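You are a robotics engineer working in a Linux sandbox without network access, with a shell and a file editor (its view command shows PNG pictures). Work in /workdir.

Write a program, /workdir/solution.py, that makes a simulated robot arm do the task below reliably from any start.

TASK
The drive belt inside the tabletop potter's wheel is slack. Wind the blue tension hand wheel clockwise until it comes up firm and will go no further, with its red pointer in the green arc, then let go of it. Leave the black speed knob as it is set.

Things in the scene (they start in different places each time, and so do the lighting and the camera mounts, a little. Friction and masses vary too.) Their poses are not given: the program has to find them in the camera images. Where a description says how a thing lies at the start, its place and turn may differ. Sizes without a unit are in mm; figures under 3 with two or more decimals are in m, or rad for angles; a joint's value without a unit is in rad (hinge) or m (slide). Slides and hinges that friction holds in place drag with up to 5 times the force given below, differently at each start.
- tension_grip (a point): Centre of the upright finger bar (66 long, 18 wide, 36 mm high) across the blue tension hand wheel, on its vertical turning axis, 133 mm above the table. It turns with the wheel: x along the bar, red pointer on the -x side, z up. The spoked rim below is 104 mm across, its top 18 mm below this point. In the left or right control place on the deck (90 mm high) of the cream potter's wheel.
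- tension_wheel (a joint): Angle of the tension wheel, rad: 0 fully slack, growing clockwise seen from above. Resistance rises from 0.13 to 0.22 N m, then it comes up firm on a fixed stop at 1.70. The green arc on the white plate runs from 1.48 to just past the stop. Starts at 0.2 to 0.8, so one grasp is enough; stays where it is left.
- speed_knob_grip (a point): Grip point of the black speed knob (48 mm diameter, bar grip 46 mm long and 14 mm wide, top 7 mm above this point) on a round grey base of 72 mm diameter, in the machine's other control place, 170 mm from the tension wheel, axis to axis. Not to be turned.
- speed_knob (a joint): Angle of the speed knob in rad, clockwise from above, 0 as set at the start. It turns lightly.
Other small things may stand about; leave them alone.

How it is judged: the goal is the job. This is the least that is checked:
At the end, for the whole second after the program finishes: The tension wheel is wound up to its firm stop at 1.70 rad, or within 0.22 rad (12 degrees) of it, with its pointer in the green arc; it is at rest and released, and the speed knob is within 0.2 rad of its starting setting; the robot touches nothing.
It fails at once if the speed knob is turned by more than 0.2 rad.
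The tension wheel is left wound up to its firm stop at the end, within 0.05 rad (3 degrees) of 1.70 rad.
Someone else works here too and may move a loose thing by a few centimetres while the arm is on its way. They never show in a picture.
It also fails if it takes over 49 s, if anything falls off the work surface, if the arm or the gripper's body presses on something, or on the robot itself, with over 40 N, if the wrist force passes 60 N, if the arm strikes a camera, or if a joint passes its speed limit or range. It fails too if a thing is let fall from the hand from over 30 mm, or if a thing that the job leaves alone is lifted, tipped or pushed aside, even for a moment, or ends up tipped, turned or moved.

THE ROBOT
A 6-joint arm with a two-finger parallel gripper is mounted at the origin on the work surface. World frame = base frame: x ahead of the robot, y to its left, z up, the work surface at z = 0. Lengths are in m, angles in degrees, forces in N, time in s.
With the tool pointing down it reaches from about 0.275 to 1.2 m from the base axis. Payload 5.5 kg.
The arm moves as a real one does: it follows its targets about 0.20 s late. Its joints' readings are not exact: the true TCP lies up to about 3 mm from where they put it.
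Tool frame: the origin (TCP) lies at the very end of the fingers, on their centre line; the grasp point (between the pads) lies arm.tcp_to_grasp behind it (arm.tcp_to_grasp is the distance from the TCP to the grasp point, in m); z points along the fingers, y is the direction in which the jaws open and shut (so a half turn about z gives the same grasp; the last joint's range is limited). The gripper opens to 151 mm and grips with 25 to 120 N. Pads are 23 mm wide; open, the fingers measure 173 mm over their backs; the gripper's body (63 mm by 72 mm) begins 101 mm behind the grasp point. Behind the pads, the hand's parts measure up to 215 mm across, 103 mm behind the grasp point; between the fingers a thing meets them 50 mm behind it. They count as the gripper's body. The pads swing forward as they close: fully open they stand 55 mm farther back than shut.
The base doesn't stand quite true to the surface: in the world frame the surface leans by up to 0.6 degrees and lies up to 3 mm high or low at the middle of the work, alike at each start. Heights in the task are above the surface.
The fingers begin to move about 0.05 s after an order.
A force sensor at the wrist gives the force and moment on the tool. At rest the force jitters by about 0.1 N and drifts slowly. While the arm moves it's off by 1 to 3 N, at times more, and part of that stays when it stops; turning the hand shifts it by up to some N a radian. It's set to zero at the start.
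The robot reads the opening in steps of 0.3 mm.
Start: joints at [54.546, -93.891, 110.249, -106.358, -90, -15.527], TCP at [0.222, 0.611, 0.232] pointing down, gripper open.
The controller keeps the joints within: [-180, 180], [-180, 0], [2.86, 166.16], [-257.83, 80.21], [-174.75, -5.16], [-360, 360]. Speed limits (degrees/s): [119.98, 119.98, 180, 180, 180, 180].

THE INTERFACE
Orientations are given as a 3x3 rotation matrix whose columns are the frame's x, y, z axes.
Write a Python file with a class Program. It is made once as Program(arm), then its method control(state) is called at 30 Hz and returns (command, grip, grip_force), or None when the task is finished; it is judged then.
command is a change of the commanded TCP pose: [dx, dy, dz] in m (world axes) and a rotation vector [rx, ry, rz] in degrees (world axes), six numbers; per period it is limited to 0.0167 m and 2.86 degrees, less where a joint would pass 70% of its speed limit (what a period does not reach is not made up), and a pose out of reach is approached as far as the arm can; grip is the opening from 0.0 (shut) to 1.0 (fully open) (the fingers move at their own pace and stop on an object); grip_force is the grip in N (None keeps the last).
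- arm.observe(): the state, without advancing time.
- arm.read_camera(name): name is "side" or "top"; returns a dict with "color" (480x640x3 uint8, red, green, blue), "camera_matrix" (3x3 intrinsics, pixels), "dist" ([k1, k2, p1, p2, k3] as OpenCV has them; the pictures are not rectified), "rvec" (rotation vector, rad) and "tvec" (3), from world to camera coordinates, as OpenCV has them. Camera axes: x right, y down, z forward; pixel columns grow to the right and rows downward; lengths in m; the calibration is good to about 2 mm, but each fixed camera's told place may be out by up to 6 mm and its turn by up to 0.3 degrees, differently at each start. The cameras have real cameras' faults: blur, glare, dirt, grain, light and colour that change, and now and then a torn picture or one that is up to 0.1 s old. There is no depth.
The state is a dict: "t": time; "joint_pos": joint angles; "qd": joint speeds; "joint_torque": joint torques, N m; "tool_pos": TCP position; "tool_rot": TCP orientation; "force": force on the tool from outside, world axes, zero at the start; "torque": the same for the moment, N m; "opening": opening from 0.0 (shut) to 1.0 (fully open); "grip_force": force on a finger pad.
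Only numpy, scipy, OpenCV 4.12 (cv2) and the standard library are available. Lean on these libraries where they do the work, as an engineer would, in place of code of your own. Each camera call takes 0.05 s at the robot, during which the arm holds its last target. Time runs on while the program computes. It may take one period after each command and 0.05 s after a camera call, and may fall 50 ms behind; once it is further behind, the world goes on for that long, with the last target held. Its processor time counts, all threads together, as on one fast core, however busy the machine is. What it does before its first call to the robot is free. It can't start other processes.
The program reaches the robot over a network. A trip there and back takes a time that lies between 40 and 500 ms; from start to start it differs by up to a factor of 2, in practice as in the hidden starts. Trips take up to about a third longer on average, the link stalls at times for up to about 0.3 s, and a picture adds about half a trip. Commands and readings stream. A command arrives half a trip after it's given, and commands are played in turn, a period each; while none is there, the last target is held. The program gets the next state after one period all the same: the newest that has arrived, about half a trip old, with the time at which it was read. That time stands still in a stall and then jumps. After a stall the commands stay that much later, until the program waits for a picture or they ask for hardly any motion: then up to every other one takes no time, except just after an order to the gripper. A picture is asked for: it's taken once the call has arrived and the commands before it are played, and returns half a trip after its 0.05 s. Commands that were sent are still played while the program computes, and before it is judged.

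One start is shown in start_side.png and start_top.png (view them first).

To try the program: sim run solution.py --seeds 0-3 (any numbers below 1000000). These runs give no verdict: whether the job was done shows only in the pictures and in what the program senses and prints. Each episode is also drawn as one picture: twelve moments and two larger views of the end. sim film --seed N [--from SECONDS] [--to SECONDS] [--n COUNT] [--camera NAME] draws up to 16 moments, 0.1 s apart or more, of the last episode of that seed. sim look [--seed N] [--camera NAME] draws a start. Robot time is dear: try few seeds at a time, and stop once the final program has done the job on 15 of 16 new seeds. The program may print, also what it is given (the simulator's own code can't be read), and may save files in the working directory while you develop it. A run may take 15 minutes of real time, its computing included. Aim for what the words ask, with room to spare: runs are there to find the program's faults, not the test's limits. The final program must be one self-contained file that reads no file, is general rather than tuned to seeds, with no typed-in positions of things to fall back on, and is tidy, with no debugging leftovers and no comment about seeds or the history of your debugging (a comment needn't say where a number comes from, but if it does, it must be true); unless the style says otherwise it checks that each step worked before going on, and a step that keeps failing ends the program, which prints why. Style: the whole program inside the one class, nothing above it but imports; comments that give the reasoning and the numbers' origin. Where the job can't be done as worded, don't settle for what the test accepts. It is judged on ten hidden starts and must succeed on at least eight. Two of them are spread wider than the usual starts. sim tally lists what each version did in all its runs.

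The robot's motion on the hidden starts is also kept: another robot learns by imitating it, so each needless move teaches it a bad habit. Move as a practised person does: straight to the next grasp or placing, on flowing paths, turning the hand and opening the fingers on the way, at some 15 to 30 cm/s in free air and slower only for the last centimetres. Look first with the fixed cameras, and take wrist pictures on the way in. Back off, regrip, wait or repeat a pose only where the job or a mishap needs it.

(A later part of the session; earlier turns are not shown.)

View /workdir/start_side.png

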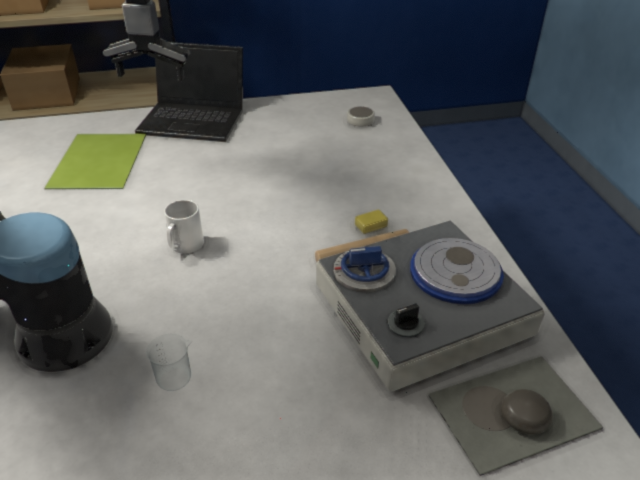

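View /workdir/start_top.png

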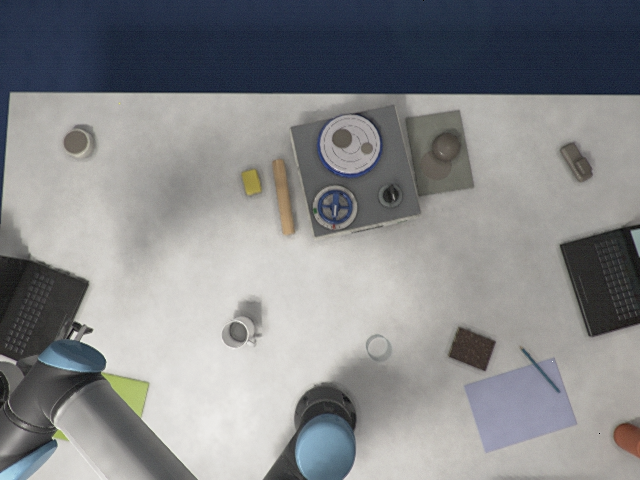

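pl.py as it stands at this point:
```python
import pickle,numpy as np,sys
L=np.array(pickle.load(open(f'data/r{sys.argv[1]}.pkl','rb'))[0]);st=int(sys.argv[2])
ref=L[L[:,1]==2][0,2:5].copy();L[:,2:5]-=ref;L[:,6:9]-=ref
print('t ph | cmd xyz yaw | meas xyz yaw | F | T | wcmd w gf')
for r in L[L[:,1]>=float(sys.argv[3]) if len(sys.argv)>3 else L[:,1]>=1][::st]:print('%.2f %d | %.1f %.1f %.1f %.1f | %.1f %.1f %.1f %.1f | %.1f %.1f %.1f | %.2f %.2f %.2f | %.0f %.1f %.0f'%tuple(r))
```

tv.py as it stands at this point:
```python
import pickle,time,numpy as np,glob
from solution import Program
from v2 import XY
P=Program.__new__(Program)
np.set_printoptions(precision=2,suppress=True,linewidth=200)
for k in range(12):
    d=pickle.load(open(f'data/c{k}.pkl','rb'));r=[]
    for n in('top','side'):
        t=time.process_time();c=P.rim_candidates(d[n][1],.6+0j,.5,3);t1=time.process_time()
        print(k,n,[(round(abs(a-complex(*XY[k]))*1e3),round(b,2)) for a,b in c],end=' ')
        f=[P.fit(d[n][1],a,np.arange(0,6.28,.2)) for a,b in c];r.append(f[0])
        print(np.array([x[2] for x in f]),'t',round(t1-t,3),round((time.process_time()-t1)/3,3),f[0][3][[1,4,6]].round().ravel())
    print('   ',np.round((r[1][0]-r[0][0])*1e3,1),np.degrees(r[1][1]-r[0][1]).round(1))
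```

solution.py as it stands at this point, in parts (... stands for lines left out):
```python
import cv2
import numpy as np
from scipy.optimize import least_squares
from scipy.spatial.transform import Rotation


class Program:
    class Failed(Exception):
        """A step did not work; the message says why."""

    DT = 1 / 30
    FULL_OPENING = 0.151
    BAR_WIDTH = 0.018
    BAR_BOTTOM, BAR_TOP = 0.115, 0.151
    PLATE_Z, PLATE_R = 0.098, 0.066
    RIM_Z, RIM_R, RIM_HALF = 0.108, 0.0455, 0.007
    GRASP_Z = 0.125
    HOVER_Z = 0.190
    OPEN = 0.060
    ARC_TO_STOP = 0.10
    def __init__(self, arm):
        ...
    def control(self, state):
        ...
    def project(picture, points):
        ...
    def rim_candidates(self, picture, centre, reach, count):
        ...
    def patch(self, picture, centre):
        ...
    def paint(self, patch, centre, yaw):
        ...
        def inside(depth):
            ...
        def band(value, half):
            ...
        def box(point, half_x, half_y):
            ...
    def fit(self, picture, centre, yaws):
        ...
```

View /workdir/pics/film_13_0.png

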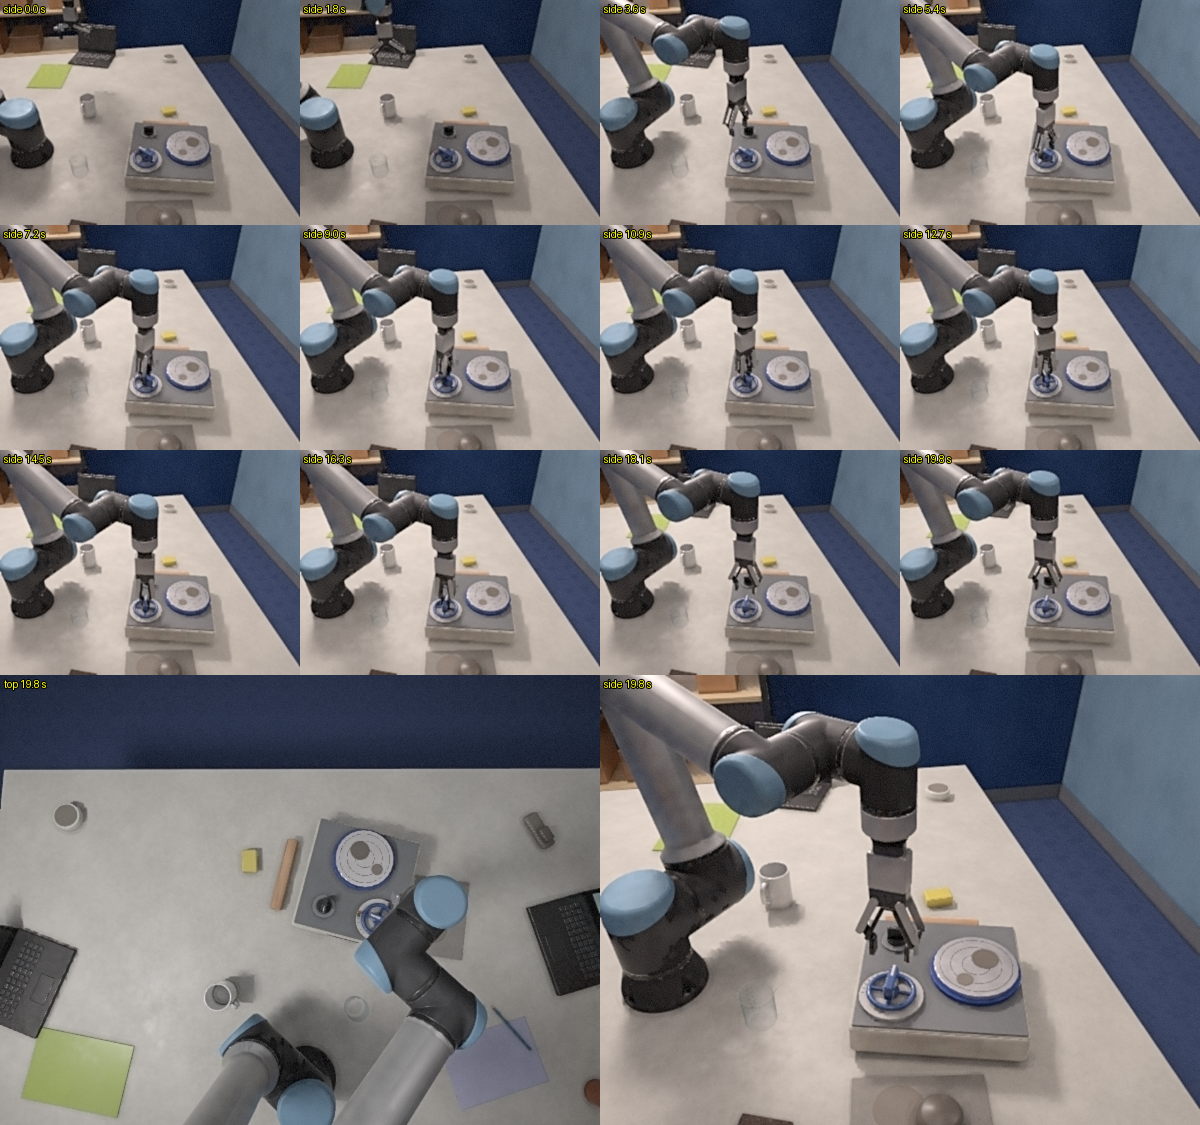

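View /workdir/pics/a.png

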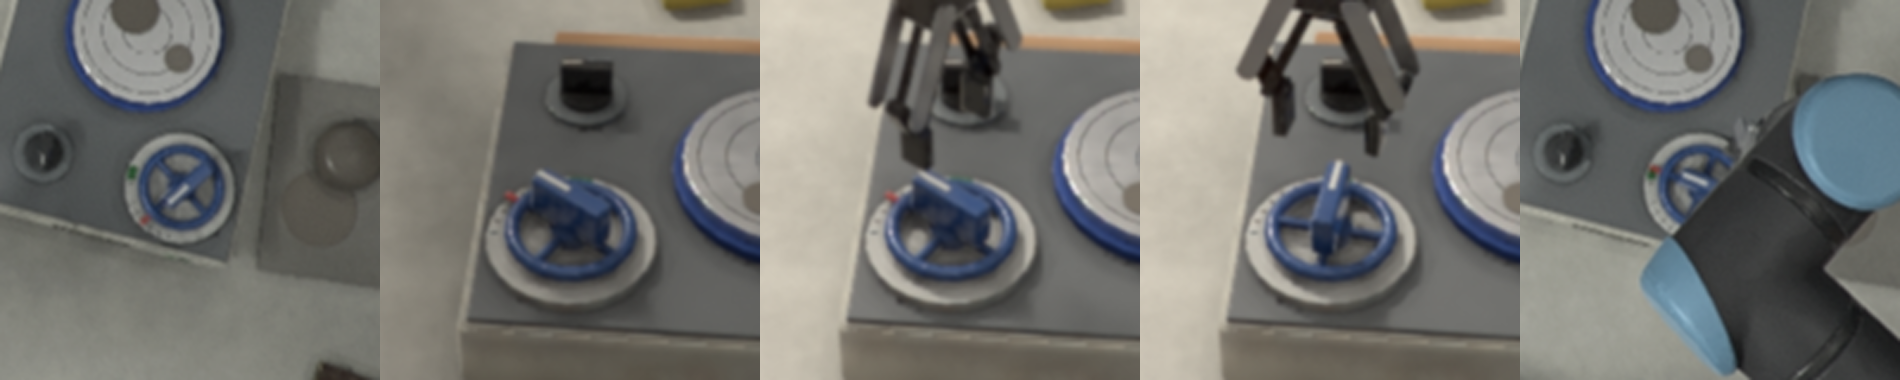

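```bash
cd /workdir; cat > solution.py <<'E'
import cv2
import numpy as np
from scipy.ndimage import uniform_filter1d
from scipy.optimize import least_squares


class Program:
    """Winds the tension hand wheel clockwise onto its stop and lets go.

    The cameras find the wheel to about 1 cm; touch does the rest. The hand points down
    throughout, so its pose is a place, a height and a yaw. Places and forces in the table
    plane are complex numbers x + iy. Units are m, rad, N and s. Yaw counts anticlockwise
    from above, so winding lowers it. The steps are generators: one command per period.
    """

    class Failed(Exception):
        """A step did not work; the message says why."""

    DT = 1 / 30
    TRIES = 3

    # From the task description.
    FULL_OPENING = 0.151
    BAR_LENGTH, BAR_WIDTH = 0.066, 0.018
    BAR_BOTTOM, BAR_TOP = 0.115, 0.151
    LEAST_TURN, MOST_TURN = 1.70 - 0.8, 1.70 - 0.2

    # Measured in camera pictures.
    PLATE_Z, PLATE_R = 0.098, 0.066
    RIM_Z, RIM_R, RIM_HALF = 0.108, 0.0455, 0.007
    ARC_TO_STOP = 0.09      # from the middle of the green arc on to the stop

    # Fingertip heights. Table and arm together may be out by some 8 mm.
    GRASP_Z = 0.127         # 12 mm over the rim, with 24 mm of bar between the pads
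    HOVER_Z = 0.185         # clear of the bar
    CLEAR_Z = 0.210         # also clear of the side camera's view of the wheel
    OPEN = 0.060            # 21 mm to spare each side, twice the cameras' error

    # The wheel drags with at most 5 x 0.22 = 1.1 N m, so 1.5 N m can only be the stop.
    # On 23 mm pads, 100 N holds 2.3 N m. The weakest grip there is serves for feeling.
    STOP_TORQUE = 1.5
    LIGHT_GRIP, FIRM_GRIP = 25, 100

    # Sideways stiffness between the joints' readings and the bar, N/m, from force records.
    ONE_PAD_STIFFNESS, GRIP_STIFFNESS = 20e3, 40e3

    def __init__(self, arm):
        self.arm = arm
        self.steps = self.job()

    def control(self, state):
        self.state = state
        try:
            return next(self.steps, None)
        except self.Failed as why:
            print("Giving up:", why)
            return None

    def job(self):
        self.place, self.height, self.yaw = self.measured_pose()
        self.opening, self.squeeze = self.measured_opening(), self.LIGHT_GRIP
        self.survey()
        for _ in range(self.TRIES):
            yield from self.approach()
            trouble = None
            try:
                yield from self.descend()
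                yield from self.grasp()
                yield from self.wind()
            except self.Failed as why:
                trouble = why
            yield from self.let_go()
            self.look_again()
            # The side camera reads the bar's direction to about 0.05 rad.
            if trouble is None and abs(self.bar_yaw - self.stop_yaw) > 0.12:
                trouble = "the wheel is not seen at the angle where the stop was felt"
            if trouble is None:
                print("Done: the wheel is on its stop and released.")
                return
            print("Attempt failed:", trouble)
        raise self.Failed(f"the wheel is not wound up after {self.TRIES} attempts")

    # ------------------------------------------------------------------ finding the wheel

    def survey(self):
        """Finds the wheel's axis, its bar and its stop with both cameras."""
        for _ in range(2 * self.TRIES):
            top, side = self.arm.read_camera("top"), self.arm.read_camera("side")
            # Search the table in front of the robot. Other blue rings and discs lie at other
            # heights, where the two views don't coincide; the wheel's do, within 18 mm.
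            places, top_score = self.rim_scores(top, 0.6, 0.55)
            _, side_score = self.rim_scores(side, 0.6, 0.55)
            score = top_score + cv2.dilate(side_score, np.ones((13, 13), np.uint8))
            if score.max() < 1.15:
                continue
            top_place, top_yaw = self.fit(top, places.flat[score.argmax()], np.arange(0, 2 * np.pi, 0.2))
            side_place, side_yaw = self.refind(side, top_place, top_yaw, 0.025)
            if side_place is None or abs(side_place - top_place) > 0.03 or abs(side_yaw - top_yaw) > 0.2:
                continue
            # The cameras err independently; the side one looks along y and is poorer there.
            self.axis = top_place + 0.5 * (side_place - top_place).real + 0.3j * (side_place - top_place).imag
            self.bar_yaw = top_yaw
            self.side_view = side_place, side_yaw
            # With the arc hidden, only the task's range of starts says where the stop may be.
            turn = self.turn_to_stop(top, top_place, top_yaw)
            least, most = (self.LEAST_TURN, self.MOST_TURN) if turn is None else (turn, turn)
            self.stop_range = top_yaw - least, top_yaw - most
            return
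        raise self.Failed("the two cameras do not both show the tension wheel")

    def look_again(self):
        """Follows any change since the last look; returns whether there was one.

        The arm hides the wheel from above, so this is the side camera's job. Only the change
        between its own pictures is used, in which its calibration error cancels.
        """
        old_place, old_yaw = self.side_view
        for _ in range(2 * self.TRIES):
            place, yaw = self.refind(self.arm.read_camera("side"), old_place, old_yaw, 0.08)
            if place is not None:
                break
        else:
            raise self.Failed("the side camera no longer shows the tension wheel")
        # Smaller changes than these come from the hand's shadow.
        if abs(place - old_place) < 0.005 and abs(yaw - old_yaw) < 0.08:
            return False
        self.axis += place - old_place
        self.bar_yaw += yaw - old_yaw
        self.side_view = place, yaw
        return True

    def refind(self, picture, place, yaw, reach):
        """The wheel's place and yaw near those expected, or None twice if it isn't seen."""
        places, score = self.rim_scores(picture, place, reach)
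        if score.max() < 0.45:
            return None, None
        return self.fit(picture, places.flat[score.argmax()], yaw + np.arange(-0.4, 0.5, 0.2))

    @staticmethod
    def project(picture, places, height):
        """Pixel coordinates of an array of places at one height."""
        points = np.c_[places.real.ravel(), places.imag.ravel(), np.full(places.size, height)]
        pixels = cv2.projectPoints(points, picture["rvec"], picture["tvec"],
                                   picture["camera_matrix"], picture["dist"])[0]
        return pixels.reshape(*places.shape, 2).astype(np.float32)

    def rim_scores(self, picture, centre, reach):
        """A grid of places, and how well a blue ring of the rim's size fits at each (1 at best)."""
        cell = 0.003    # about one pixel of the top camera
        margin = int(self.PLATE_R / cell)
        half = int(reach / cell) + margin
        steps = np.arange(-half, half + 1) * cell
        places = centre + steps[None, :] + 1j * steps[:, None]

        # Redraw the picture as a plan at the rim's height.
        rot, matrix = cv2.Rodrigues(picture["rvec"])[0], picture["camera_matrix"]
        corner = [places[0, 0].real, places[0, 0].imag, self.RIM_Z]
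        plan_to_camera = np.c_[rot[:, :2] * cell, rot @ corner + picture["tvec"]]
        u, v = cv2.initUndistortRectifyMap(matrix, picture["dist"], np.linalg.inv(plan_to_camera),
                                           np.eye(3), places.shape, cv2.CV_32FC1)
        plan = cv2.remap(picture["color"], u, v, cv2.INTER_LINEAR, borderMode=cv2.BORDER_REFLECT)
        red, _, blue = cv2.split(cv2.GaussianBlur(plan.astype(np.float32), (0, 0), 1))

        # A colour ratio and a normalised correlation make this blind to exposure and tint.
        # Inside the rim, bar and spokes make about half the area blue.
        blueness = (blue - red) / (blue + red + 20)
        radius = np.hypot(*np.mgrid[-margin:margin + 1, -margin:margin + 1]) * cell
        ring = np.clip(1.5 - abs(radius - self.RIM_R) / self.RIM_HALF, 0, 1)
        ring += 0.5 * (radius < self.RIM_R - self.RIM_HALF)
        score = cv2.matchTemplate(blueness, ring.astype(np.float32), cv2.TM_CCOEFF_NORMED)
        return places[margin:-margin, margin:-margin], score

    def fit(self, picture, place, yaws):
        """Fits the wheel's model to a picture, starting from the best of the given yaws."""
        rays = self.wheel_rays(picture, place)
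        yaw = min(yaws, key=lambda a: np.square(self.misfit([place.real, place.imag, a], *rays)).sum())
        x, y, yaw = least_squares(self.misfit, [place.real, place.imag, yaw], args=rays,
                                  x_scale=[0.004, 0.004, 0.1], ftol=1e-3, max_nfev=8).x
        return x + 1j * y, yaw

    def wheel_rays(self, picture, place):
        """The pixels on and just round the wheel: at height z each one sees foot + slope * z."""
        square = place + 0.075 * np.array([1 + 1j, 1 - 1j, -1 + 1j, -1 - 1j])
        corners = np.vstack([self.project(picture, square, z) for z in (self.PLATE_Z, self.BAR_TOP)])
        last = np.subtract(picture["color"].shape[1::-1], 1)
        (u0, v0), (u1, v1) = np.clip([corners.min(0), corners.max(0)], 0, last).astype(int)
        v, u = np.mgrid[v0:v1 + 1, u0:u1 + 1].reshape(2, -1)
        rot = cv2.Rodrigues(picture["rvec"])[0]
        eye = -rot.T @ picture["tvec"]
        rays = cv2.undistortPoints(np.c_[u, v].astype(float)[:, None], picture["camera_matrix"], picture["dist"])
        rays = np.c_[rays[:, 0], np.ones(len(u))] @ rot
        slope = (rays[:, 0] + 1j * rays[:, 1]) / rays[:, 2]
        foot = eye[0] + 1j * eye[1] - slope * eye[2]
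        keep = ((abs(foot + slope * self.PLATE_Z - place) < self.PLATE_R + 0.004)
                | (abs(foot + slope * self.BAR_TOP - place) < self.BAR_LENGTH / 2 + 0.005))
        return foot[keep], slope[keep], picture["color"][v[keep], u[keep]].astype(float)

    def misfit(self, pose, foot, slope, colours):
        """The model, painted at pose (x, y, yaw), less the picture.

        The model is a stack of flat shapes, their sizes taken from the task or measured in
        pictures. Each gets the colour that suits the picture best, so lighting hardly matters.
        """
        def inside(depth):
            return np.clip(0.5 + depth / 0.0055, 0, 1)      # edges as blurred as the cameras'

        def band(value, half):
            return inside(half - value) - inside(-half - value)

        def box(point, half_x, half_y):
            return band(point.real, half_x) * band(point.imag, half_y)

        unturn = np.exp(-1j * pose[2])
        foot, slope = (foot - pose[0] - 1j * pose[1]) * unturn, slope * unturn
        on_plate, on_rim = foot + slope * self.PLATE_Z, foot + slope * self.RIM_Z
        slices = [box(foot + slope * z, self.BAR_LENGTH / 2, self.BAR_WIDTH / 2)
                  for z in np.linspace(self.BAR_TOP, self.BAR_BOTTOM, 6)]
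        stripe = box(foot + slope * self.BAR_TOP + 0.0175, 0.0155, 0.0025)
        pointer = box(on_rim + 0.0585, 0.007, 0.0025)
        wheel = np.max([band(abs(on_rim) - self.RIM_R, self.RIM_HALF), inside(0.018 - abs(on_rim)),
                        box(on_rim, self.RIM_R, 0.003), box(on_rim, 0.003, self.RIM_R)], 0)
        shade, plate = inside(self.RIM_R - abs(on_plate)), inside(self.PLATE_R - abs(on_plate))
        # Nearest first; each layer shows where those before it leave room.
        layers = np.array([stripe, slices[0], np.max(slices, 0), pointer, wheel, shade, plate, np.ones(len(foot))])
        layers[1:] *= np.cumprod(1 - layers[:-1], 0)
        palette = np.linalg.solve(layers @ layers.T + 1e-3 * np.eye(len(layers)), layers @ colours)
        return (layers.T @ palette - colours).ravel()

    def turn_to_stop(self, picture, place, yaw):
        """The clockwise angle from the pointer to the stop, or None if the arc isn't seen."""
        turns = np.arange(self.LEAST_TURN - 0.5, self.MOST_TURN + 0.4, 0.01)
        spots = place - np.array([[0.057], [0.060], [0.063]]) * np.exp(1j * (yaw - turns))
        pixels = self.project(picture, spots, self.PLATE_Z)
        red, green, blue = cv2.remap(picture["color"], pixels, None, cv2.INTER_LINEAR).mean(0).T
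        greenness = (2 * green - red - blue) / (red + green + blue + 20)
        greenness = uniform_filter1d(greenness - np.median(greenness), 26)     # the arc spans 0.26 rad
        if greenness.max() < 0.06:
            return None
        return np.average(turns, weights=np.maximum(greenness - greenness.max() / 2, 0)) + self.ARC_TO_STOP

    # ------------------------------------------------------------------ moving

    def measured_pose(self):
        (x, y, z), rot = self.state["tool_pos"], self.state["tool_rot"]
        return x + 1j * y, z, np.arctan2(rot[1, 0], rot[0, 0])

    def measured_opening(self):
        return self.state["opening"] * self.FULL_OPENING

    def load(self):
        """Sideways force, upward force and anticlockwise moment that contact puts on the hand."""
        x, y, z = self.state["force"] - self.unloaded["force"]
        return x + 1j * y, z, self.state["torque"][2] - self.unloaded["torque"][2]

    def command(self, place=None, height=None, yaw=None):
        """The command that moves the target to this pose; what is left out stays as it is."""
        shift = 0j if place is None else place - self.place
        rise = 0 if height is None else height - self.height
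        turn = 0 if yaw is None else yaw - self.yaw
        self.place, self.height, self.yaw = self.place + shift, self.height + rise, self.yaw + turn
        change = [shift.real, shift.imag, rise, 0, 0, np.degrees(turn)]
        return change, self.opening / self.FULL_OPENING, self.squeeze

    def towards(self, place, speed):
        """One period's worth of the way from the target to a place."""
        way = place - self.place
        return self.place + way * min(1, speed * self.DT / (abs(way) + 1e-9))

    def pace(self, length, speed, first=0.0, last=0.0):
        """The distance gone in each period, from speed first to speed last at 0.5 m/s^2."""
        gone = np.linspace(0, length, 400)
        middle = (gone[1:] + gone[:-1]) / 2
        speeds = np.sqrt(np.minimum(first ** 2 + middle, last ** 2 + length - middle)).clip(max=speed)
        times = np.r_[0, np.cumsum(np.diff(gone) / speeds)]
        return np.interp(np.linspace(0, times[-1], int(times[-1] / self.DT) + 2)[1:], times, gone)

    def approach(self):
        """Brings the hand over the bar, and again if the wheel has been moved meanwhile."""
        for _ in range(self.TRIES):
            yield from self.swoop()
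            if not self.look_again():
                return
        raise self.Failed("the tension wheel does not stay in one place")

    def swoop(self):
        """A level run that curves down over the bar, turning and shaping the hand on the way."""
        start, first_yaw, first_opening = self.place, self.yaw, self.opening
        way = self.axis - start
        # Two grasps lie half a turn apart. The last joint also has to undo the base's swing,
        # so counting half of that swing keeps both its turn and the hand's turn small.
        easiest = first_yaw + np.angle(self.axis / start) / 2
        turn = easiest + (self.bar_yaw - easiest + np.pi / 2) % np.pi - np.pi / 2 - first_yaw

        # The last 12 cm are a quadratic Bezier curve that ends going straight down.
        level = max(self.height, self.CLEAR_Z)
        bend = min(1, 0.12 / (abs(way) + 1e-9))
        t = np.linspace(0, 1, 30)
        places = np.r_[start, self.axis - way * bend * (1 - t) ** 2]
        heights = np.r_[self.height, level + (self.HOVER_Z - level) * t ** 2]
        along = np.r_[0, np.cumsum(np.hypot(abs(np.diff(places)), np.diff(heights)))]

        # The smooth turn peaks at 1.5 times its mean rate, which is kept under 1.4 rad/s.
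        distances = self.pace(along[-1], min(0.28, 0.9 * along[-1] / (abs(turn) + 1e-9)), last=0.08)
        for i, gone in enumerate(distances, 1):
            share = i / len(distances)
            share = share ** 2 * (3 - 2 * share)
            self.opening = first_opening + (self.OPEN - first_opening) * share
            yield self.command(np.interp(gone, along, places), np.interp(gone, along, heights),
                               first_yaw + turn * share)

    def descend(self):
        """Lowers the open fingers either side of the bar, until the arm has all but caught up."""
        self.unloaded = self.state
        heights = self.height - self.pace(self.height - self.GRASP_Z, 0.10, first=0.08)
        for i in range(len(heights) + 45):
            # Motion alone upsets the force reading by a few newtons.
            if self.load()[1] > 12:
                raise self.Failed("a finger landed on something")
            if i >= len(heights) and self.measured_pose()[1] < self.GRASP_Z + 0.006:
                return
            yield self.command(height=heights[min(i, len(heights) - 1)])
        raise self.Failed("the hand did not come down to the bar")

    def grasp(self):
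        """Closes on the bar, centring the hand on it by touch.

        The wheel can't shift, so one finger arriving early loads the wrist by some 10 N per
        mm. The fingers are therefore never ordered more than 4 mm beyond their reported
        opening, which limits that load to about 20 N whatever the link's delay.
        """
        self.unloaded = self.state
        across = 1j * np.exp(1j * self.yaw)
        middle = self.place
        for _ in range(150):
            place, opening = self.measured_pose()[0], self.measured_opening()
            push = (self.load()[0] / across).real
            gap = max(opening - self.BAR_WIDTH, 0) / 2
            if abs(push) > 3:
                # One pad is on the bar, so the whole of the gap is on the other side.
                offset = np.sign(push) * gap + push / self.ONE_PAD_STIFFNESS
                middle += across * (offset + ((place - middle) / across).real)
            if opening < self.BAR_WIDTH / 2:
                raise self.Failed("the fingers closed on nothing")
            if opening < self.BAR_WIDTH + 0.002 and self.state["grip_force"] > 0.6 * self.LIGHT_GRIP and abs(push) < 12:
                self.axis = middle
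                return
            # Down to 46 mm nothing is touched unless the cameras are over 14 mm out.
            # The fingers also leave room for the way the hand has yet to go sideways.
            to_go = abs(((middle - place) / across).real)
            room = self.BAR_WIDTH + 2 * to_go if to_go > 0.001 else 0
            self.opening = min(self.opening, max(min(opening - 0.004, 0.046), room))
            yield self.command(self.towards(middle, 0.04))
        raise self.Failed("the fingers did not settle on the bar")

    def wind(self):
        """Turns clockwise, briskly and then creeping, until the stop is felt.

        The grasp may lie some mm along the bar from the axis, so the hand has to go round
        a small circle. Its reported place plus its elastic give is where the bar wants it;
        a running fit of centre + radius * exp(i yaw) to that says where it should go next.
        """
        self.opening, self.squeeze = 0, self.FIRM_GRIP
        grasp_yaw, origin = self.yaw, self.place
        hand_to_bar = self.bar_yaw - self.yaw
        earliest, latest = np.subtract(self.stop_range, hand_to_bar)
        normal, moments = np.zeros((2, 2), complex), np.zeros(2, complex)
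        prior = np.diag([1e-6, 0.005])      # keeps the radius near 0 for the first few degrees
        rate = 0
        for _ in range(450):
            place, _, yaw = self.measured_pose()
            yaw = self.yaw + np.angle(np.exp(1j * (yaw - self.yaw)))
            push, lift, torque = self.load()
            if torque > self.STOP_TORQUE:
                # The arc is read to some 0.05 rad; a hold-up well short of it is a jam.
                if yaw > earliest + 0.2:
                    raise self.Failed("the wheel jammed short of the green arc")
                self.stop_yaw = yaw + hand_to_bar
                return
            if yaw < latest - 0.3:
                raise self.Failed("no stop was felt at the green arc")
            if abs(push) > 40 or self.measured_opening() < self.BAR_WIDTH / 2:
                raise self.Failed("the grip on the bar went wrong")

            row = np.array([1, np.exp(1j * (yaw - grasp_yaw)) - 1])
            normal = 0.92 * normal + np.outer(row.conj(), row)      # remembers about 0.4 s
            moments = 0.92 * moments + row.conj() * (place + push / self.GRIP_STIFFNESS - origin)
            shift, radius = np.linalg.solve(normal + prior, moments)

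            # 40 deg/s, easing to 8 deg/s by 3 degrees before the stop is due: the arm runs on
            # for 0.3 s after the stop is felt, and the fingers can give those 2 or 3 degrees.
            braking = np.sqrt(0.14 ** 2 + 2 * 1.2 * max(self.yaw - earliest - 0.05, 0))
            rate = min(0.7, braking, rate + 1.2 * self.DT)
            next_yaw = self.yaw - rate * self.DT
            goal = origin + shift + radius * (np.exp(1j * (next_yaw - grasp_yaw)) - 1)
            # Squeezing swings the pads down against the wheel; yield to that at 0.1 mm/s per N.
            yield self.command(self.towards(goal, 0.015), self.height + 1e-4 * lift * self.DT, next_yaw)
        raise self.Failed("the turn took too long")

    def let_go(self):
        """Opens, and rises as soon as the pads are off the bar."""
        self.opening, self.squeeze = self.OPEN, self.LIGHT_GRIP
        for _ in range(60):
            yield self.command()
            if self.measured_opening() > self.BAR_WIDTH + 0.008:
                break
        else:
            raise self.Failed("the fingers did not open")
        for height in self.height + self.pace(self.CLEAR_Z - self.height, 0.2):
            yield self.command(height=height)
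E
python3 - <<'E'
s=open('/workdir/solution.py').read()
s=s.replace('''            place, yaw = self.refind(self.arm.read_camera("side"), old_place, old_yaw, 0.08)''','''            place, yaw = self.refind(self.arm.read_camera("side"), old_place, old_yaw + turned, 0.08)''')
s=s.replace("def look_again(self):","def look_again(self, turned=0.0):")
s=s.replace('''            trouble = None
            try:''','''            trouble, grasp_yaw = None, self.yaw
            try:''').replace("            self.look_again()\n","            self.look_again(turned=self.yaw - grasp_yaw)\n")
s=s.replace("                self.axis = middle\n","")
open('/workdir/solution.py','w').write(s)
E
cat > tail.py <<'E'


_B=Program
class Program(_B):
    def __init__(s,arm):
        import time
        s.log=[];s.pics=[];s.ph=0;s.T=time.process_time
        class A:
            def read_camera(_,n):
                p=arm.read_camera(n);s.pics.append(p);return p
        super().__init__(A())
    def control(s,st):
        r=super().control(st)
        if r is None:
            import pickle,os
            k=sum(f[0]=='r' for f in os.listdir('data'));L=np.array(s.log)
            pickle.dump((s.log,s.pics),open('data/r%d.pkl'%k,'wb'))
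            if len(L):print('r%d'%k,' '.join('ph%d t%.1f F%.0f T%.1f;'%(p,L[L[:,1]==p,0][0],np.linalg.norm(L[L[:,1]==p,10:13],axis=1).max(),abs(L[L[:,1]==p,15]).max()) for p in np.unique(L[:,1])))
        return r
    def command(s,*a,**k):
        st=s.state
        s.log.append([st['t'],s.ph,s.place.real*1e3,s.place.imag*1e3,s.height*1e3,np.degrees(s.yaw),*st['tool_pos']*1e3,np.degrees(s.measured_pose()[2]),*st['force'],*st['torque'],s.opening*1e3,st['opening']*151,st['grip_force']])
        return super().command(*a,**k)
    def refind(s,pic,place,yaw,reach):
        t=s.T();p,y=super().refind(pic,place,yaw,reach)
        if p is None:print('unseen')
        else:print('refind d=%s dyaw=%.1f score %.2f cpu %.3f'%(np.round((p-place)*1e3,1),np.degrees(y-yaw),s.sc,s.T()-t))
        return p,y
    def rim_scores(s,*a):
        r=super().rim_scores(*a);s.sc=r[1].max();return r
    def survey(s):
        super().survey();s.axis+=OFFSET*np.exp(1j*s.bar_yaw);print('axis',np.round(s.axis,3),'yaw %.0f'%np.degrees(s.bar_yaw),'turn',np.degrees(s.bar_yaw-np.array(s.stop_range)).round(1))
    def descend(s):s.ph=1;yield from super().descend()
    def grasp(s):
        s.ph=2;p=s.place;yield from super().grasp();print('centring %.1f'%(((s.place-p)/np.exp(1j*s.yaw)).imag*1e3))
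    def wind(s):
        s.ph=4;yield from super().wind();print('stop felt %.1f deg past prediction'%np.degrees(s.stop_range[0]-s.stop_yaw))
    def let_go(s):s.ph=6;yield from super().let_go()
    def look_again(s,turned=0.):
        r=super().look_again(turned)
        if s.ph==6 and hasattr(s,'stop_yaw'):print('seen-felt %.1f'%np.degrees(s.bar_yaw-s.stop_yaw))
        return r
E
mk(){ (cat solution.py tail.py; echo "OFFSET=$1") > dev.py; }; mk 0
cat > tv.py <<'E'
import pickle,time,numpy as np
from solution import Program
for k in range(12):
  d=pickle.load(open(f'data/c{k}.pkl','rb'))
  for i in (0,1):
    class A:
        def read_camera(s,n):return d[n][i]
    P=Program(A());t=time.process_time();P.survey()
    print(k,np.round(P.axis*1e3,1),np.degrees([P.bar_yaw,P.side_view[1]-P.bar_yaw,*(P.bar_yaw-np.array(P.stop_range))]).round(1),round(time.process_time()-t,2))
E
OMP_NUM_THREADS=1 python3 tv.py
```

```text
0 (492.6-221.7j) [310.8  -0.4  64.3  64.3] 0.22
0 (492.6-221.7j) [310.9  -0.5  64.4  64.4] 0.2
1 (487.6+55.2j) [348.4   0.4  54.2  54.2] 0.22
1 (487.6+55.2j) [348.4   0.4  54.3  54.3] 0.23
2 (592-122.1j) [352.3  -3.5  84.6  84.6] 0.24
2 (592-122.1j) [352.2  -3.4  83.8  83.8] 0.24
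3 (524.2-117.9j) [320.3  -1.7  62.6  62.6] 0.2
3 (524.2-117.9j) [320.2  -1.6  62.5  62.5] 0.2
4 (451.5+205.8j) [339.7  -1.3  86.7  86.7] 0.27
4 (451.5+205.8j) [339.7  -1.3  86.7  86.7] 0.26
5 (597.3+26.4j) [338.6  -1.7  79.3  79.3] 0.22
5 (597.4+26.4j) [338.7  -1.7  79.5  79.5] 0.22
6 (463.4-10.7j) [344.9   5.1  72.   72. ] 0.22
6 (463.3-10.6j) [345.   5.  72.  72.] 0.21
7 (449.2+1.2j) [297.8  -3.   70.   70. ] 0.21
7 (449.2+1.2j) [297.8  -3.   70.   70. ] 0.21
8 (447.3+166.6j) [329.   -0.4  72.4  72.4] 0.19
8 (447.4+166.6j) [329.1  -0.5  72.5  72.5] 0.22
9 (567.9-37.8j) [ 9.1 -0.1 85.4 85.4] 0.2
9 (567.9-37.7j) [ 9.  -0.1 85.  85. ] 0.2
10 (508.4-92.9j) [324.7  -1.4  63.3  63.3] 0.22
10 (508.4-92.9j) [324.7  -1.9  63.3  63.3] 0.22
11 (431+1.1j) [335.3  -0.7  83.   83. ] 0.21
11 (430.8+1.2j) [335.3  -0.7  83.   83. ] 0.21
```

```bash
cd /workdir; sim run dev.py --seeds 1,2,6 2>&1 || sim run dev.py --seeds 1-2; python3 pl.py 1 2
```

```text
seed 1: ran (10.87 s)
  peaks (forces smoothed over 0.04 s; joint_speed as a share of its limit): {'wrist_N': 28.37, 'joint_speed': 0.3}
  printed:
    refind d=(5.3-14.3j) dyaw=0.4 score 0.65 cpu 0.044
    axis (0.488+0.055j) yaw 348 turn [54.2 54.2]
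    refind d=(0.2-0.4j) dyaw=-0.3 score 0.67 cpu 0.032
    centring -7.2
    stop felt 0.1 deg past prediction
    refind d=(0.1-0.6j) dyaw=2.2 score 0.69 cpu 0.044
    seen-felt -0.0
    Done: the wheel is on its stop and released.
    r2 ph0 t0.0 F4 T0.0; ph1 t3.0 F4 T0.0; ph2 t4.0 F20 T0.2; ph4 t5.9 F41 T1.3; ph6 t8.3 F26 T2.4;
seed 2: ran (12.73 s)
  peaks (forces smoothed over 0.04 s; joint_speed as a share of its limit): {'wrist_N': 25.68, 'joint_speed': 0.29}
  printed:
    refind d=(-1.5+2.8j) dyaw=-3.5 score 0.68 cpu 0.068
    axis (0.592-0.122j) yaw 352 turn [84.6 84.6]
    refind d=(-0+0j) dyaw=-0.0 score 0.68 cpu 0.032
    centring -4.8
    stop felt -0.1 deg past prediction
    refind d=(-0.3-2.6j) dyaw=7.1 score 0.78 cpu 0.072
    seen-felt 4.3
    Done: the wheel is on its stop and released.
    r3 ph0 t0.0 F3 T0.0; ph1 t3.8 F2 T0.0; ph2 t4.9 F16 T0.1; ph4 t6.9 F30 T1.3; ph6 t10.0 F26 T2.7;
seed 6: ran (11.47 s)
  peaks (forces smoothed over 0.04 s; joint_speed as a share of its limit): {'wrist_N': 29.35, 'joint_speed': 0.32}
  printed:
    refind d=(7.4+5.5j) dyaw=5.1 score 0.80 cpu 0.068
    axis (0.463-0.011j) yaw 345 turn [72. 72.]
    refind d=(-2+0.4j) dyaw=-3.9 score 0.80 cpu 0.060
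    centring -2.5
    stop felt 0.9 deg past prediction
    refind d=(-2.1+1.4j) dyaw=-0.0 score 0.78 cpu 0.052
    seen-felt -2.2
    Done: the wheel is on its stop and released.
    r1 ph0 t0.0 F3 T0.1; ph1 t3.1 F4 T0.1; ph2 t4.4 F17 T0.1; ph4 t6.0 F40 T1.4; ph6 t8.9 F26 T2.5;
seed 1 drawn, picture: /workdir/pics/film_16_1.png
seed 2 drawn, picture: /workdir/pics/film_16_2.png
seed 6 drawn, picture: /workdir/pics/film_16_6.png
3 run
t ph | cmd xyz yaw | meas xyz yaw | F | T | wcmd w gf
3.12 1 | 0.0 0.0 58.0 -15.1 | -25.5 68.9 101.6 -8.5 | 0.9 -1.6 1.3 | -0.11 -0.02 0.07 | 60 63.5 0
3.57 1 | 0.0 0.0 52.0 -15.1 | -1.2 3.1 64.0 -14.7 | 0.8 -3.1 -1.2 | -0.18 -0.03 0.08 | 60 59.9 0
3.63 1 | 0.0 0.0 45.5 -15.1 | -0.7 1.6 61.0 -14.9 | 0.7 -2.6 0.2 | -0.11 -0.02 0.08 | 60 59.9 0
3.69 1 | 0.0 0.0 39.1 -15.1 | -0.3 0.8 58.6 -15.0 | 0.6 -2.3 0.5 | -0.10 -0.01 0.08 | 60 59.9 0
3.73 1 | 0.0 0.0 32.6 -15.1 | -0.1 0.5 56.4 -15.0 | 1.1 -2.3 0.6 | -0.09 -0.01 0.08 | 60 59.9 0
3.83 1 | 0.0 0.0 26.2 -15.1 | 0.1 0.1 49.9 -15.0 | 0.8 -2.4 0.4 | -0.08 -0.01 0.08 | 60 59.9 0
3.89 1 | 0.0 0.0 19.7 -15.1 | 0.1 0.0 44.4 -15.1 | 1.1 -1.8 0.1 | -0.07 0.00 0.07 | 60 59.9 0
3.95 1 | 0.0 0.0 13.3 -15.1 | 0.1 0.0 39.4 -15.1 | 1.3 -2.0 -0.2 | -0.07 -0.01 0.08 | 60 59.9 0
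4.03 1 | 0.0 0.0 7.1 -15.1 | 0.1 -0.0 31.8 -15.1 | 0.8 -2.6 -0.0 | -0.06 0.01 0.08 | 60 59.9 0
4.08 1 | 0.0 0.0 2.7 -15.1 | 0.1 -0.0 27.2 -15.1 | 0.2 -2.5 0.2 | -0.08 0.01 0.09 | 60 59.9 0
4.17 1 | 0.0 0.0 0.4 -15.1 | 0.1 -0.0 19.3 -15.1 | 0.8 -1.9 -0.2 | -0.07 -0.01 0.08 | 60 59.9 0
4.23 1 | 0.0 0.0 0.0 -15.1 | 0.1 -0.0 13.2 -15.1 | 1.1 -2.0 -0.2 | -0.07 0.00 0.07 | 60 59.9 0
4.30 1 | 0.0 0.0 0.0 -15.1 | -0.0 0.0 8.1 -15.1 | 0.7 -1.8 -0.3 | -0.09 0.00 0.08 | 60 59.9 0
4.36 2 | 0.0 0.0 0.0 -15.1 | -0.1 0.0 4.9 -15.1 | 1.0 -1.5 -0.3 | -0.08 -0.00 0.08 | 46 59.9 0
4.42 2 | 0.0 0.0 0.0 -15.1 | -0.1 0.1 2.6 -15.1 | 0.6 -1.9 -0.4 | -0.08 0.00 0.08 | 46 59.9 0
4.50 2 | 0.0 0.0 0.0 -15.1 | -0.1 0.0 1.2 -15.1 | 1.0 -2.4 -0.3 | -0.07 -0.01 0.09 | 46 59.4 0
4.57 2 | 0.0 0.0 0.0 -15.1 | -0.1 0.0 0.6 -15.1 | 1.0 -2.3 -0.2 | -0.08 -0.00 0.09 | 46 49.6 0
4.63 2 | 0.0 0.0 0.0 -15.1 | -0.0 0.0 0.3 -15.1 | 0.7 -2.3 0.1 | -0.08 -0.00 0.09 | 42 46.0 0
4.69 2 | 0.0 0.0 0.0 -15.1 | -0.0 0.0 0.2 -15.1 | 0.8 -2.2 0.1 | -0.07 0.00 0.08 | 42 46.0 0
4.77 2 | 0.0 0.0 0.0 -15.1 | -0.0 0.0 0.1 -15.1 | 0.9 -2.6 -0.1 | -0.08 0.00 0.08 | 39 42.7 0
4.83 2 | 0.0 0.0 0.0 -15.1 | -0.0 0.0 0.0 -15.1 | 0.8 -2.2 -0.0 | -0.07 0.00 0.07 | 38 42.2 0
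4.90 2 | 0.0 0.0 0.0 -15.1 | -0.0 0.0 0.0 -15.1 | 0.8 -2.2 0.0 | -0.08 0.01 0.08 | 37 41.3 0
4.97 2 | 0.0 0.0 0.0 -15.1 | -0.0 -0.0 0.0 -15.1 | 0.8 -2.2 0.1 | -0.07 0.01 0.08 | 34 38.3 0
5.03 2 | 0.0 0.0 0.0 -15.1 | -0.0 -0.0 0.0 -15.1 | 0.7 -2.4 0.1 | -0.08 0.00 0.08 | 34 37.7 0
5.10 2 | 0.0 0.0 0.0 -15.1 | -0.0 0.0 -0.0 -15.1 | 0.7 -2.2 0.0 | -0.07 -0.00 0.08 | 31 34.7 0
5.17 2 | 0.0 0.0 0.0 -15.1 | -0.0 0.0 -0.0 -15.1 | 0.7 -2.3 -0.1 | -0.09 0.00 0.08 | 30 34.1 0
5.22 2 | 0.0 0.0 0.0 -15.1 | -0.0 0.0 -0.0 -15.1 | 0.7 -2.4 0.0 | -0.08 0.01 0.08 | 29 33.0 0
5.29 2 | 0.0 0.0 0.0 -15.1 | -0.0 0.0 -0.0 -15.1 | 0.7 -2.1 0.1 | -0.08 0.00 0.07 | 27 30.5 0
5.37 2 | 0.0 0.0 0.0 -15.1 | -0.0 0.0 -0.0 -15.1 | 0.7 -2.4 0.2 | -0.07 0.00 0.08 | 25 29.4 0
5.42 2 | 0.0 0.0 0.0 -15.1 | -0.0 0.0 -0.0 -15.1 | 0.7 -2.3 0.2 | -0.07 0.01 0.09 | 23 27.2 0
5.49 2 | 0.0 0.0 0.0 -15.1 | -0.0 0.0 -0.0 -15.1 | 0.7 -2.3 0.1 | -0.08 -0.00 0.07 | 22 26.3 0
5.56 2 | 0.0 0.0 0.0 -15.1 | -0.0 0.0 -0.0 -15.1 | 0.7 -2.6 0.1 | -0.08 0.01 0.09 | 21 24.7 0
5.63 2 | 0.0 0.0 0.0 -15.1 | -0.0 -0.1 0.0 -15.1 | -0.7 -4.7 1.6 | -1.14 0.66 0.04 | 19 22.5 2
5.68 2 | -0.7 -2.5 0.0 -15.1 | -0.0 -0.4 0.1 -15.1 | -3.9 -10.3 3.7 | -3.06 1.82 -0.02 | 19 21.4 4
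5.77 2 | -0.6 -2.4 0.0 -15.1 | -0.1 -1.0 0.3 -15.1 | -6.3 -15.0 4.4 | -4.95 2.61 0.03 | 19 19.7 7
5.83 2 | -0.7 -2.4 0.0 -15.1 | -0.2 -1.3 0.2 -15.1 | -4.0 -9.4 3.8 | -2.88 1.78 0.04 | 19 19.4 4
5.90 2 | -0.7 -2.4 0.0 -15.1 | -0.3 -1.6 0.2 -15.1 | -0.4 -3.7 1.6 | -0.75 0.50 0.07 | 15 19.4 1
5.96 2 | -0.7 -2.4 0.0 -15.1 | -0.4 -1.8 0.1 -15.1 | 0.9 -2.1 0.1 | -0.06 0.00 0.07 | 15 19.4 0
6.03 4 | -0.7 -2.4 0.0 -15.1 | -0.5 -2.3 0.2 -15.1 | -5.1 -0.1 7.7 | 0.51 2.22 0.04 | 0 16.9 25
6.09 4 | -0.6 -2.3 0.0 -15.3 | -0.5 -2.3 0.2 -15.1 | -2.5 -0.9 6.6 | 0.44 1.30 0.04 | 0 16.9 25
6.16 4 | -0.6 -2.3 0.1 -15.8 | -0.5 -2.3 0.3 -15.1 | -3.8 0.5 8.7 | 0.91 1.83 0.04 | 0 16.4 35
6.23 4 | -0.7 -2.3 0.3 -16.7 | -0.4 -2.4 0.8 -15.1 | -12.9 3.7 23.7 | 2.16 5.33 0.10 | 0 13.0 101
6.30 4 | -0.7 -2.3 0.4 -17.8 | -0.4 -2.4 0.9 -15.3 | -12.2 3.0 22.8 | 1.88 4.98 0.27 | 0 13.0 101
6.37 4 | -0.7 -2.3 0.6 -19.3 | -0.4 -2.4 0.9 -15.6 | -11.2 2.2 21.0 | 1.66 4.62 0.26 | 0 13.0 102
6.43 4 | -0.7 -2.3 0.7 -21.0 | -0.5 -2.4 0.9 -16.2 | -9.7 1.4 18.3 | 1.29 3.97 0.27 | 0 13.0 102
6.49 4 | -0.7 -2.3 0.8 -23.1 | -0.5 -2.4 0.9 -17.0 | -8.0 0.5 15.2 | 0.91 3.34 0.27 | 0 12.8 102
6.55 4 | -0.7 -2.4 0.9 -25.5 | -0.5 -2.4 1.0 -18.0 | -6.6 -1.1 12.6 | 0.52 2.73 0.26 | 0 12.8 102
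6.63 4 | -0.7 -2.6 1.0 -28.1 | -0.6 -2.5 1.0 -19.8 | -4.4 -2.7 8.3 | -0.09 1.95 0.26 | 0 12.8 102
6.70 4 | -0.7 -2.8 1.1 -30.8 | -0.6 -2.5 1.1 -21.6 | -3.0 -3.3 5.8 | -0.51 1.48 0.28 | 0 12.8 102
6.77 4 | -0.8 -3.0 1.1 -33.4 | -0.7 -2.6 1.1 -23.6 | -2.1 -3.7 4.0 | -0.71 1.19 0.26 | 0 12.8 102
6.83 4 | -0.8 -3.1 1.1 -36.1 | -0.7 -2.7 1.1 -26.0 | -1.7 -3.8 3.7 | -0.70 1.09 0.27 | 0 12.8 103
6.90 4 | -0.9 -3.3 1.2 -38.8 | -0.8 -2.8 1.1 -28.4 | -2.1 -4.1 3.3 | -0.58 1.06 0.29 | 0 12.8 103
6.96 4 | -1.0 -3.4 1.2 -41.5 | -0.8 -2.9 1.1 -30.7 | -1.9 -3.1 3.4 | -0.44 1.04 0.28 | 0 12.8 103
7.03 4 | -1.1 -3.5 1.2 -44.1 | -0.9 -3.0 1.1 -33.3 | -2.3 -2.8 2.6 | -0.28 1.01 0.29 | 0 12.8 103
7.09 4 | -1.3 -3.6 1.2 -46.8 | -0.9 -3.2 1.1 -35.9 | -2.0 -2.5 2.2 | -0.18 0.86 0.30 | 0 12.8 103
7.17 4 | -1.4 -3.7 1.2 -49.5 | -1.0 -3.3 1.1 -38.9 | -1.0 -2.8 1.4 | -0.12 0.65 0.30 | 0 12.8 103
7.23 4 | -1.5 -3.8 1.2 -52.2 | -1.1 -3.4 1.2 -41.6 | -0.7 -2.5 0.4 | -0.10 0.43 0.31 | 0 12.8 103
7.29 4 | -1.6 -3.8 1.3 -54.8 | -1.2 -3.5 1.2 -43.9 | -0.0 -2.4 0.5 | -0.10 0.25 0.30 | 0 12.8 103
7.37 4 | -1.7 -3.9 1.3 -57.5 | -1.3 -3.6 1.2 -46.9 | 0.2 -2.6 -0.1 | -0.12 0.07 0.31 | 0 12.8 103
7.43 4 | -1.8 -4.0 1.3 -60.2 | -1.4 -3.6 1.2 -49.6 | 0.9 -2.1 -0.6 | -0.13 -0.05 0.30 | 0 12.8 103
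7.49 4 | -1.9 -4.0 1.3 -62.9 | -1.5 -3.7 1.2 -52.0 | 1.1 -3.0 -1.4 | -0.14 -0.12 0.32 | 0 12.8 103
7.57 4 | -2.0 -4.1 1.2 -65.5 | -1.6 -3.8 1.2 -55.0 | 0.6 -3.3 -1.5 | -0.14 -0.18 0.32 | 0 12.8 103
7.63 4 | -2.1 -4.2 1.2 -68.2 | -1.7 -3.9 1.2 -57.6 | 1.2 -2.7 -1.6 | -0.13 -0.22 0.31 | 0 12.8 103
7.70 4 | -2.3 -4.2 1.2 -70.9 | -1.8 -3.9 1.2 -60.3 | 1.1 -2.2 -0.8 | -0.10 -0.23 0.32 | 0 12.8 103
7.77 4 | -2.4 -4.2 1.2 -73.5 | -2.0 -4.0 1.2 -63.0 | 1.0 -2.7 -0.9 | -0.10 -0.24 0.33 | 0 12.8 103
7.83 4 | -2.5 -4.3 1.2 -76.1 | -2.1 -4.0 1.2 -65.7 | 1.0 -2.4 -1.3 | -0.07 -0.24 0.32 | 0 12.8 103
7.90 4 | -2.6 -4.3 1.2 -78.3 | -2.2 -4.1 1.2 -68.3 | 0.7 -2.9 -0.9 | -0.09 -0.24 0.34 | 0 12.8 103
7.97 4 | -2.7 -4.3 1.2 -80.2 | -2.3 -4.1 1.2 -71.0 | 0.7 -2.9 -1.0 | -0.07 -0.24 0.34 | 0 12.8 103
8.03 4 | -2.8 -4.3 1.2 -81.8 | -2.4 -4.2 1.2 -73.2 | 0.5 -2.7 -1.3 | -0.08 -0.23 0.33 | 0 12.8 103
8.10 4 | -2.8 -4.3 1.2 -83.0 | -2.5 -4.2 1.2 -75.9 | 0.2 -3.0 -1.1 | -0.07 -0.22 0.34 | 0 12.8 103
8.16 4 | -2.9 -4.3 1.2 -83.9 | -2.6 -4.2 1.2 -77.8 | 0.4 -2.4 -0.7 | -0.07 -0.22 0.34 | 0 12.8 103
8.22 4 | -2.9 -4.3 1.2 -84.5 | -2.7 -4.2 1.2 -79.6 | 0.7 -2.3 -1.0 | -0.06 -0.20 0.33 | 0 12.8 103
8.30 4 | -2.9 -4.3 1.2 -85.1 | -2.8 -4.2 1.2 -81.4 | 0.3 -2.6 -1.3 | -0.04 -0.20 0.33 | 0 12.8 103
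8.36 4 | -3.0 -4.3 1.2 -85.6 | -2.8 -4.3 1.2 -82.5 | 0.3 -2.6 -0.7 | -0.06 -0.21 0.34 | 0 12.8 103
8.43 4 | -3.0 -4.3 1.2 -86.1 | -2.9 -4.3 1.2 -83.5 | 0.6 -2.2 -0.7 | -0.06 -0.20 0.33 | 0 12.8 103
8.50 4 | -3.0 -4.3 1.2 -86.7 | -2.9 -4.3 1.2 -84.3 | 0.3 -2.3 -0.9 | -0.07 -0.20 0.34 | 0 12.8 103
8.57 4 | -3.1 -4.3 1.2 -87.2 | -2.9 -4.3 1.2 -85.0 | 0.5 -2.1 -0.5 | -0.07 -0.18 0.34 | 0 12.8 103
8.63 4 | -3.1 -4.3 1.2 -87.7 | -3.0 -4.3 1.2 -85.6 | 0.3 -2.7 -0.7 | -0.08 -0.19 0.34 | 0 12.8 103
8.69 4 | -3.1 -4.3 1.2 -88.3 | -3.0 -4.3 1.2 -86.1 | 0.1 -2.5 -0.1 | -0.08 -0.18 0.33 | 0 12.8 103
8.77 4 | -3.1 -4.3 1.2 -88.8 | -3.0 -4.3 1.2 -86.7 | 0.2 -2.4 -0.4 | -0.09 -0.17 0.33 | 0 12.8 103
8.83 4 | -3.1 -4.3 1.2 -89.3 | -3.0 -4.3 1.2 -87.2 | 0.8 -2.8 -0.7 | -0.18 -0.48 0.94 | 0 12.8 104
8.89 4 | -3.2 -4.3 1.2 -89.9 | -3.0 -4.3 1.2 -87.7 | 0.7 -3.1 -1.2 | -0.26 -0.58 1.40 | 0 12.8 104
8.97 6 | -3.2 -4.3 1.2 -90.2 | -3.0 -4.3 1.2 -88.3 | 1.7 -3.1 -1.7 | -0.34 -0.74 1.94 | 60 12.8 105
9.03 6 | -3.2 -4.3 1.2 -90.2 | -3.0 -4.3 1.2 -88.8 | 1.5 -3.4 -1.5 | -0.39 -0.79 2.38 | 60 12.8 108
9.10 6 | -3.2 -4.3 1.2 -90.2 | -3.3 -4.1 0.7 -89.3 | 11.6 -0.4 -23.0 | 0.86 -4.50 0.71 | 60 17.8 19
9.17 6 | -3.2 -4.3 1.2 -90.2 | -3.3 -4.1 0.9 -89.7 | -0.9 -3.6 0.5 | -0.12 0.05 0.12 | 60 28.3 0
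9.22 6 | -3.2 -4.3 2.6 -90.2 | -3.2 -4.3 1.1 -89.9 | -0.8 -3.8 -0.0 | -0.12 0.04 0.12 | 60 36.3 0
9.28 6 | -3.2 -4.3 6.1 -90.2 | -3.2 -4.3 1.1 -90.0 | -1.1 -3.7 -0.1 | -0.12 0.06 0.12 | 60 46.9 0
9.36 6 | -3.2 -4.3 11.8 -90.2 | -3.2 -4.3 1.3 -90.1 | -0.7 -4.0 -0.4 | -0.11 0.05 0.12 | 60 58.8 0
9.43 6 | -3.2 -4.3 19.7 -90.2 | -3.3 -4.3 2.1 -90.1 | -0.6 -3.7 -0.7 | -0.13 0.05 0.11 | 60 59.9 0
9.49 6 | -3.2 -4.3 29.8 -90.2 | -3.3 -4.2 4.2 -90.1 | -0.8 -3.3 -1.0 | -0.11 0.06 0.12 | 60 59.9 0
9.56 6 | -3.2 -4.3 42.1 -90.2 | -3.3 -4.2 8.1 -90.1 | -0.8 -3.8 -0.9 | -0.11 0.06 0.12 | 60 59.9 0
9.62 6 | -3.2 -4.3 54.3 -90.2 | -3.3 -4.2 13.9 -90.1 | -1.0 -3.5 -0.8 | -0.11 0.05 0.12 | 60 59.9 0
9.70 6 | -3.2 -4.3 64.4 -90.2 | -3.3 -4.3 22.8 -90.1 | -0.8 -3.4 -1.2 | -0.10 0.05 0.12 | 60 59.9 0
9.77 6 | -3.2 -4.3 72.3 -90.2 | -3.1 -4.3 32.8 -90.1 | -1.1 -3.7 -0.3 | -0.12 0.05 0.11 | 60 59.9 0
9.81 6 | -3.2 -4.3 78.1 -90.2 | -3.0 -4.4 39.5 -90.1 | -0.5 -3.5 0.6 | -0.10 0.05 0.11 | 60 59.9 0
9.89 6 | -3.2 -4.3 81.6 -90.2 | -2.8 -4.5 52.7 -90.1 | -1.2 -2.7 0.3 | -0.11 0.05 0.12 | 60 59.9 0
```

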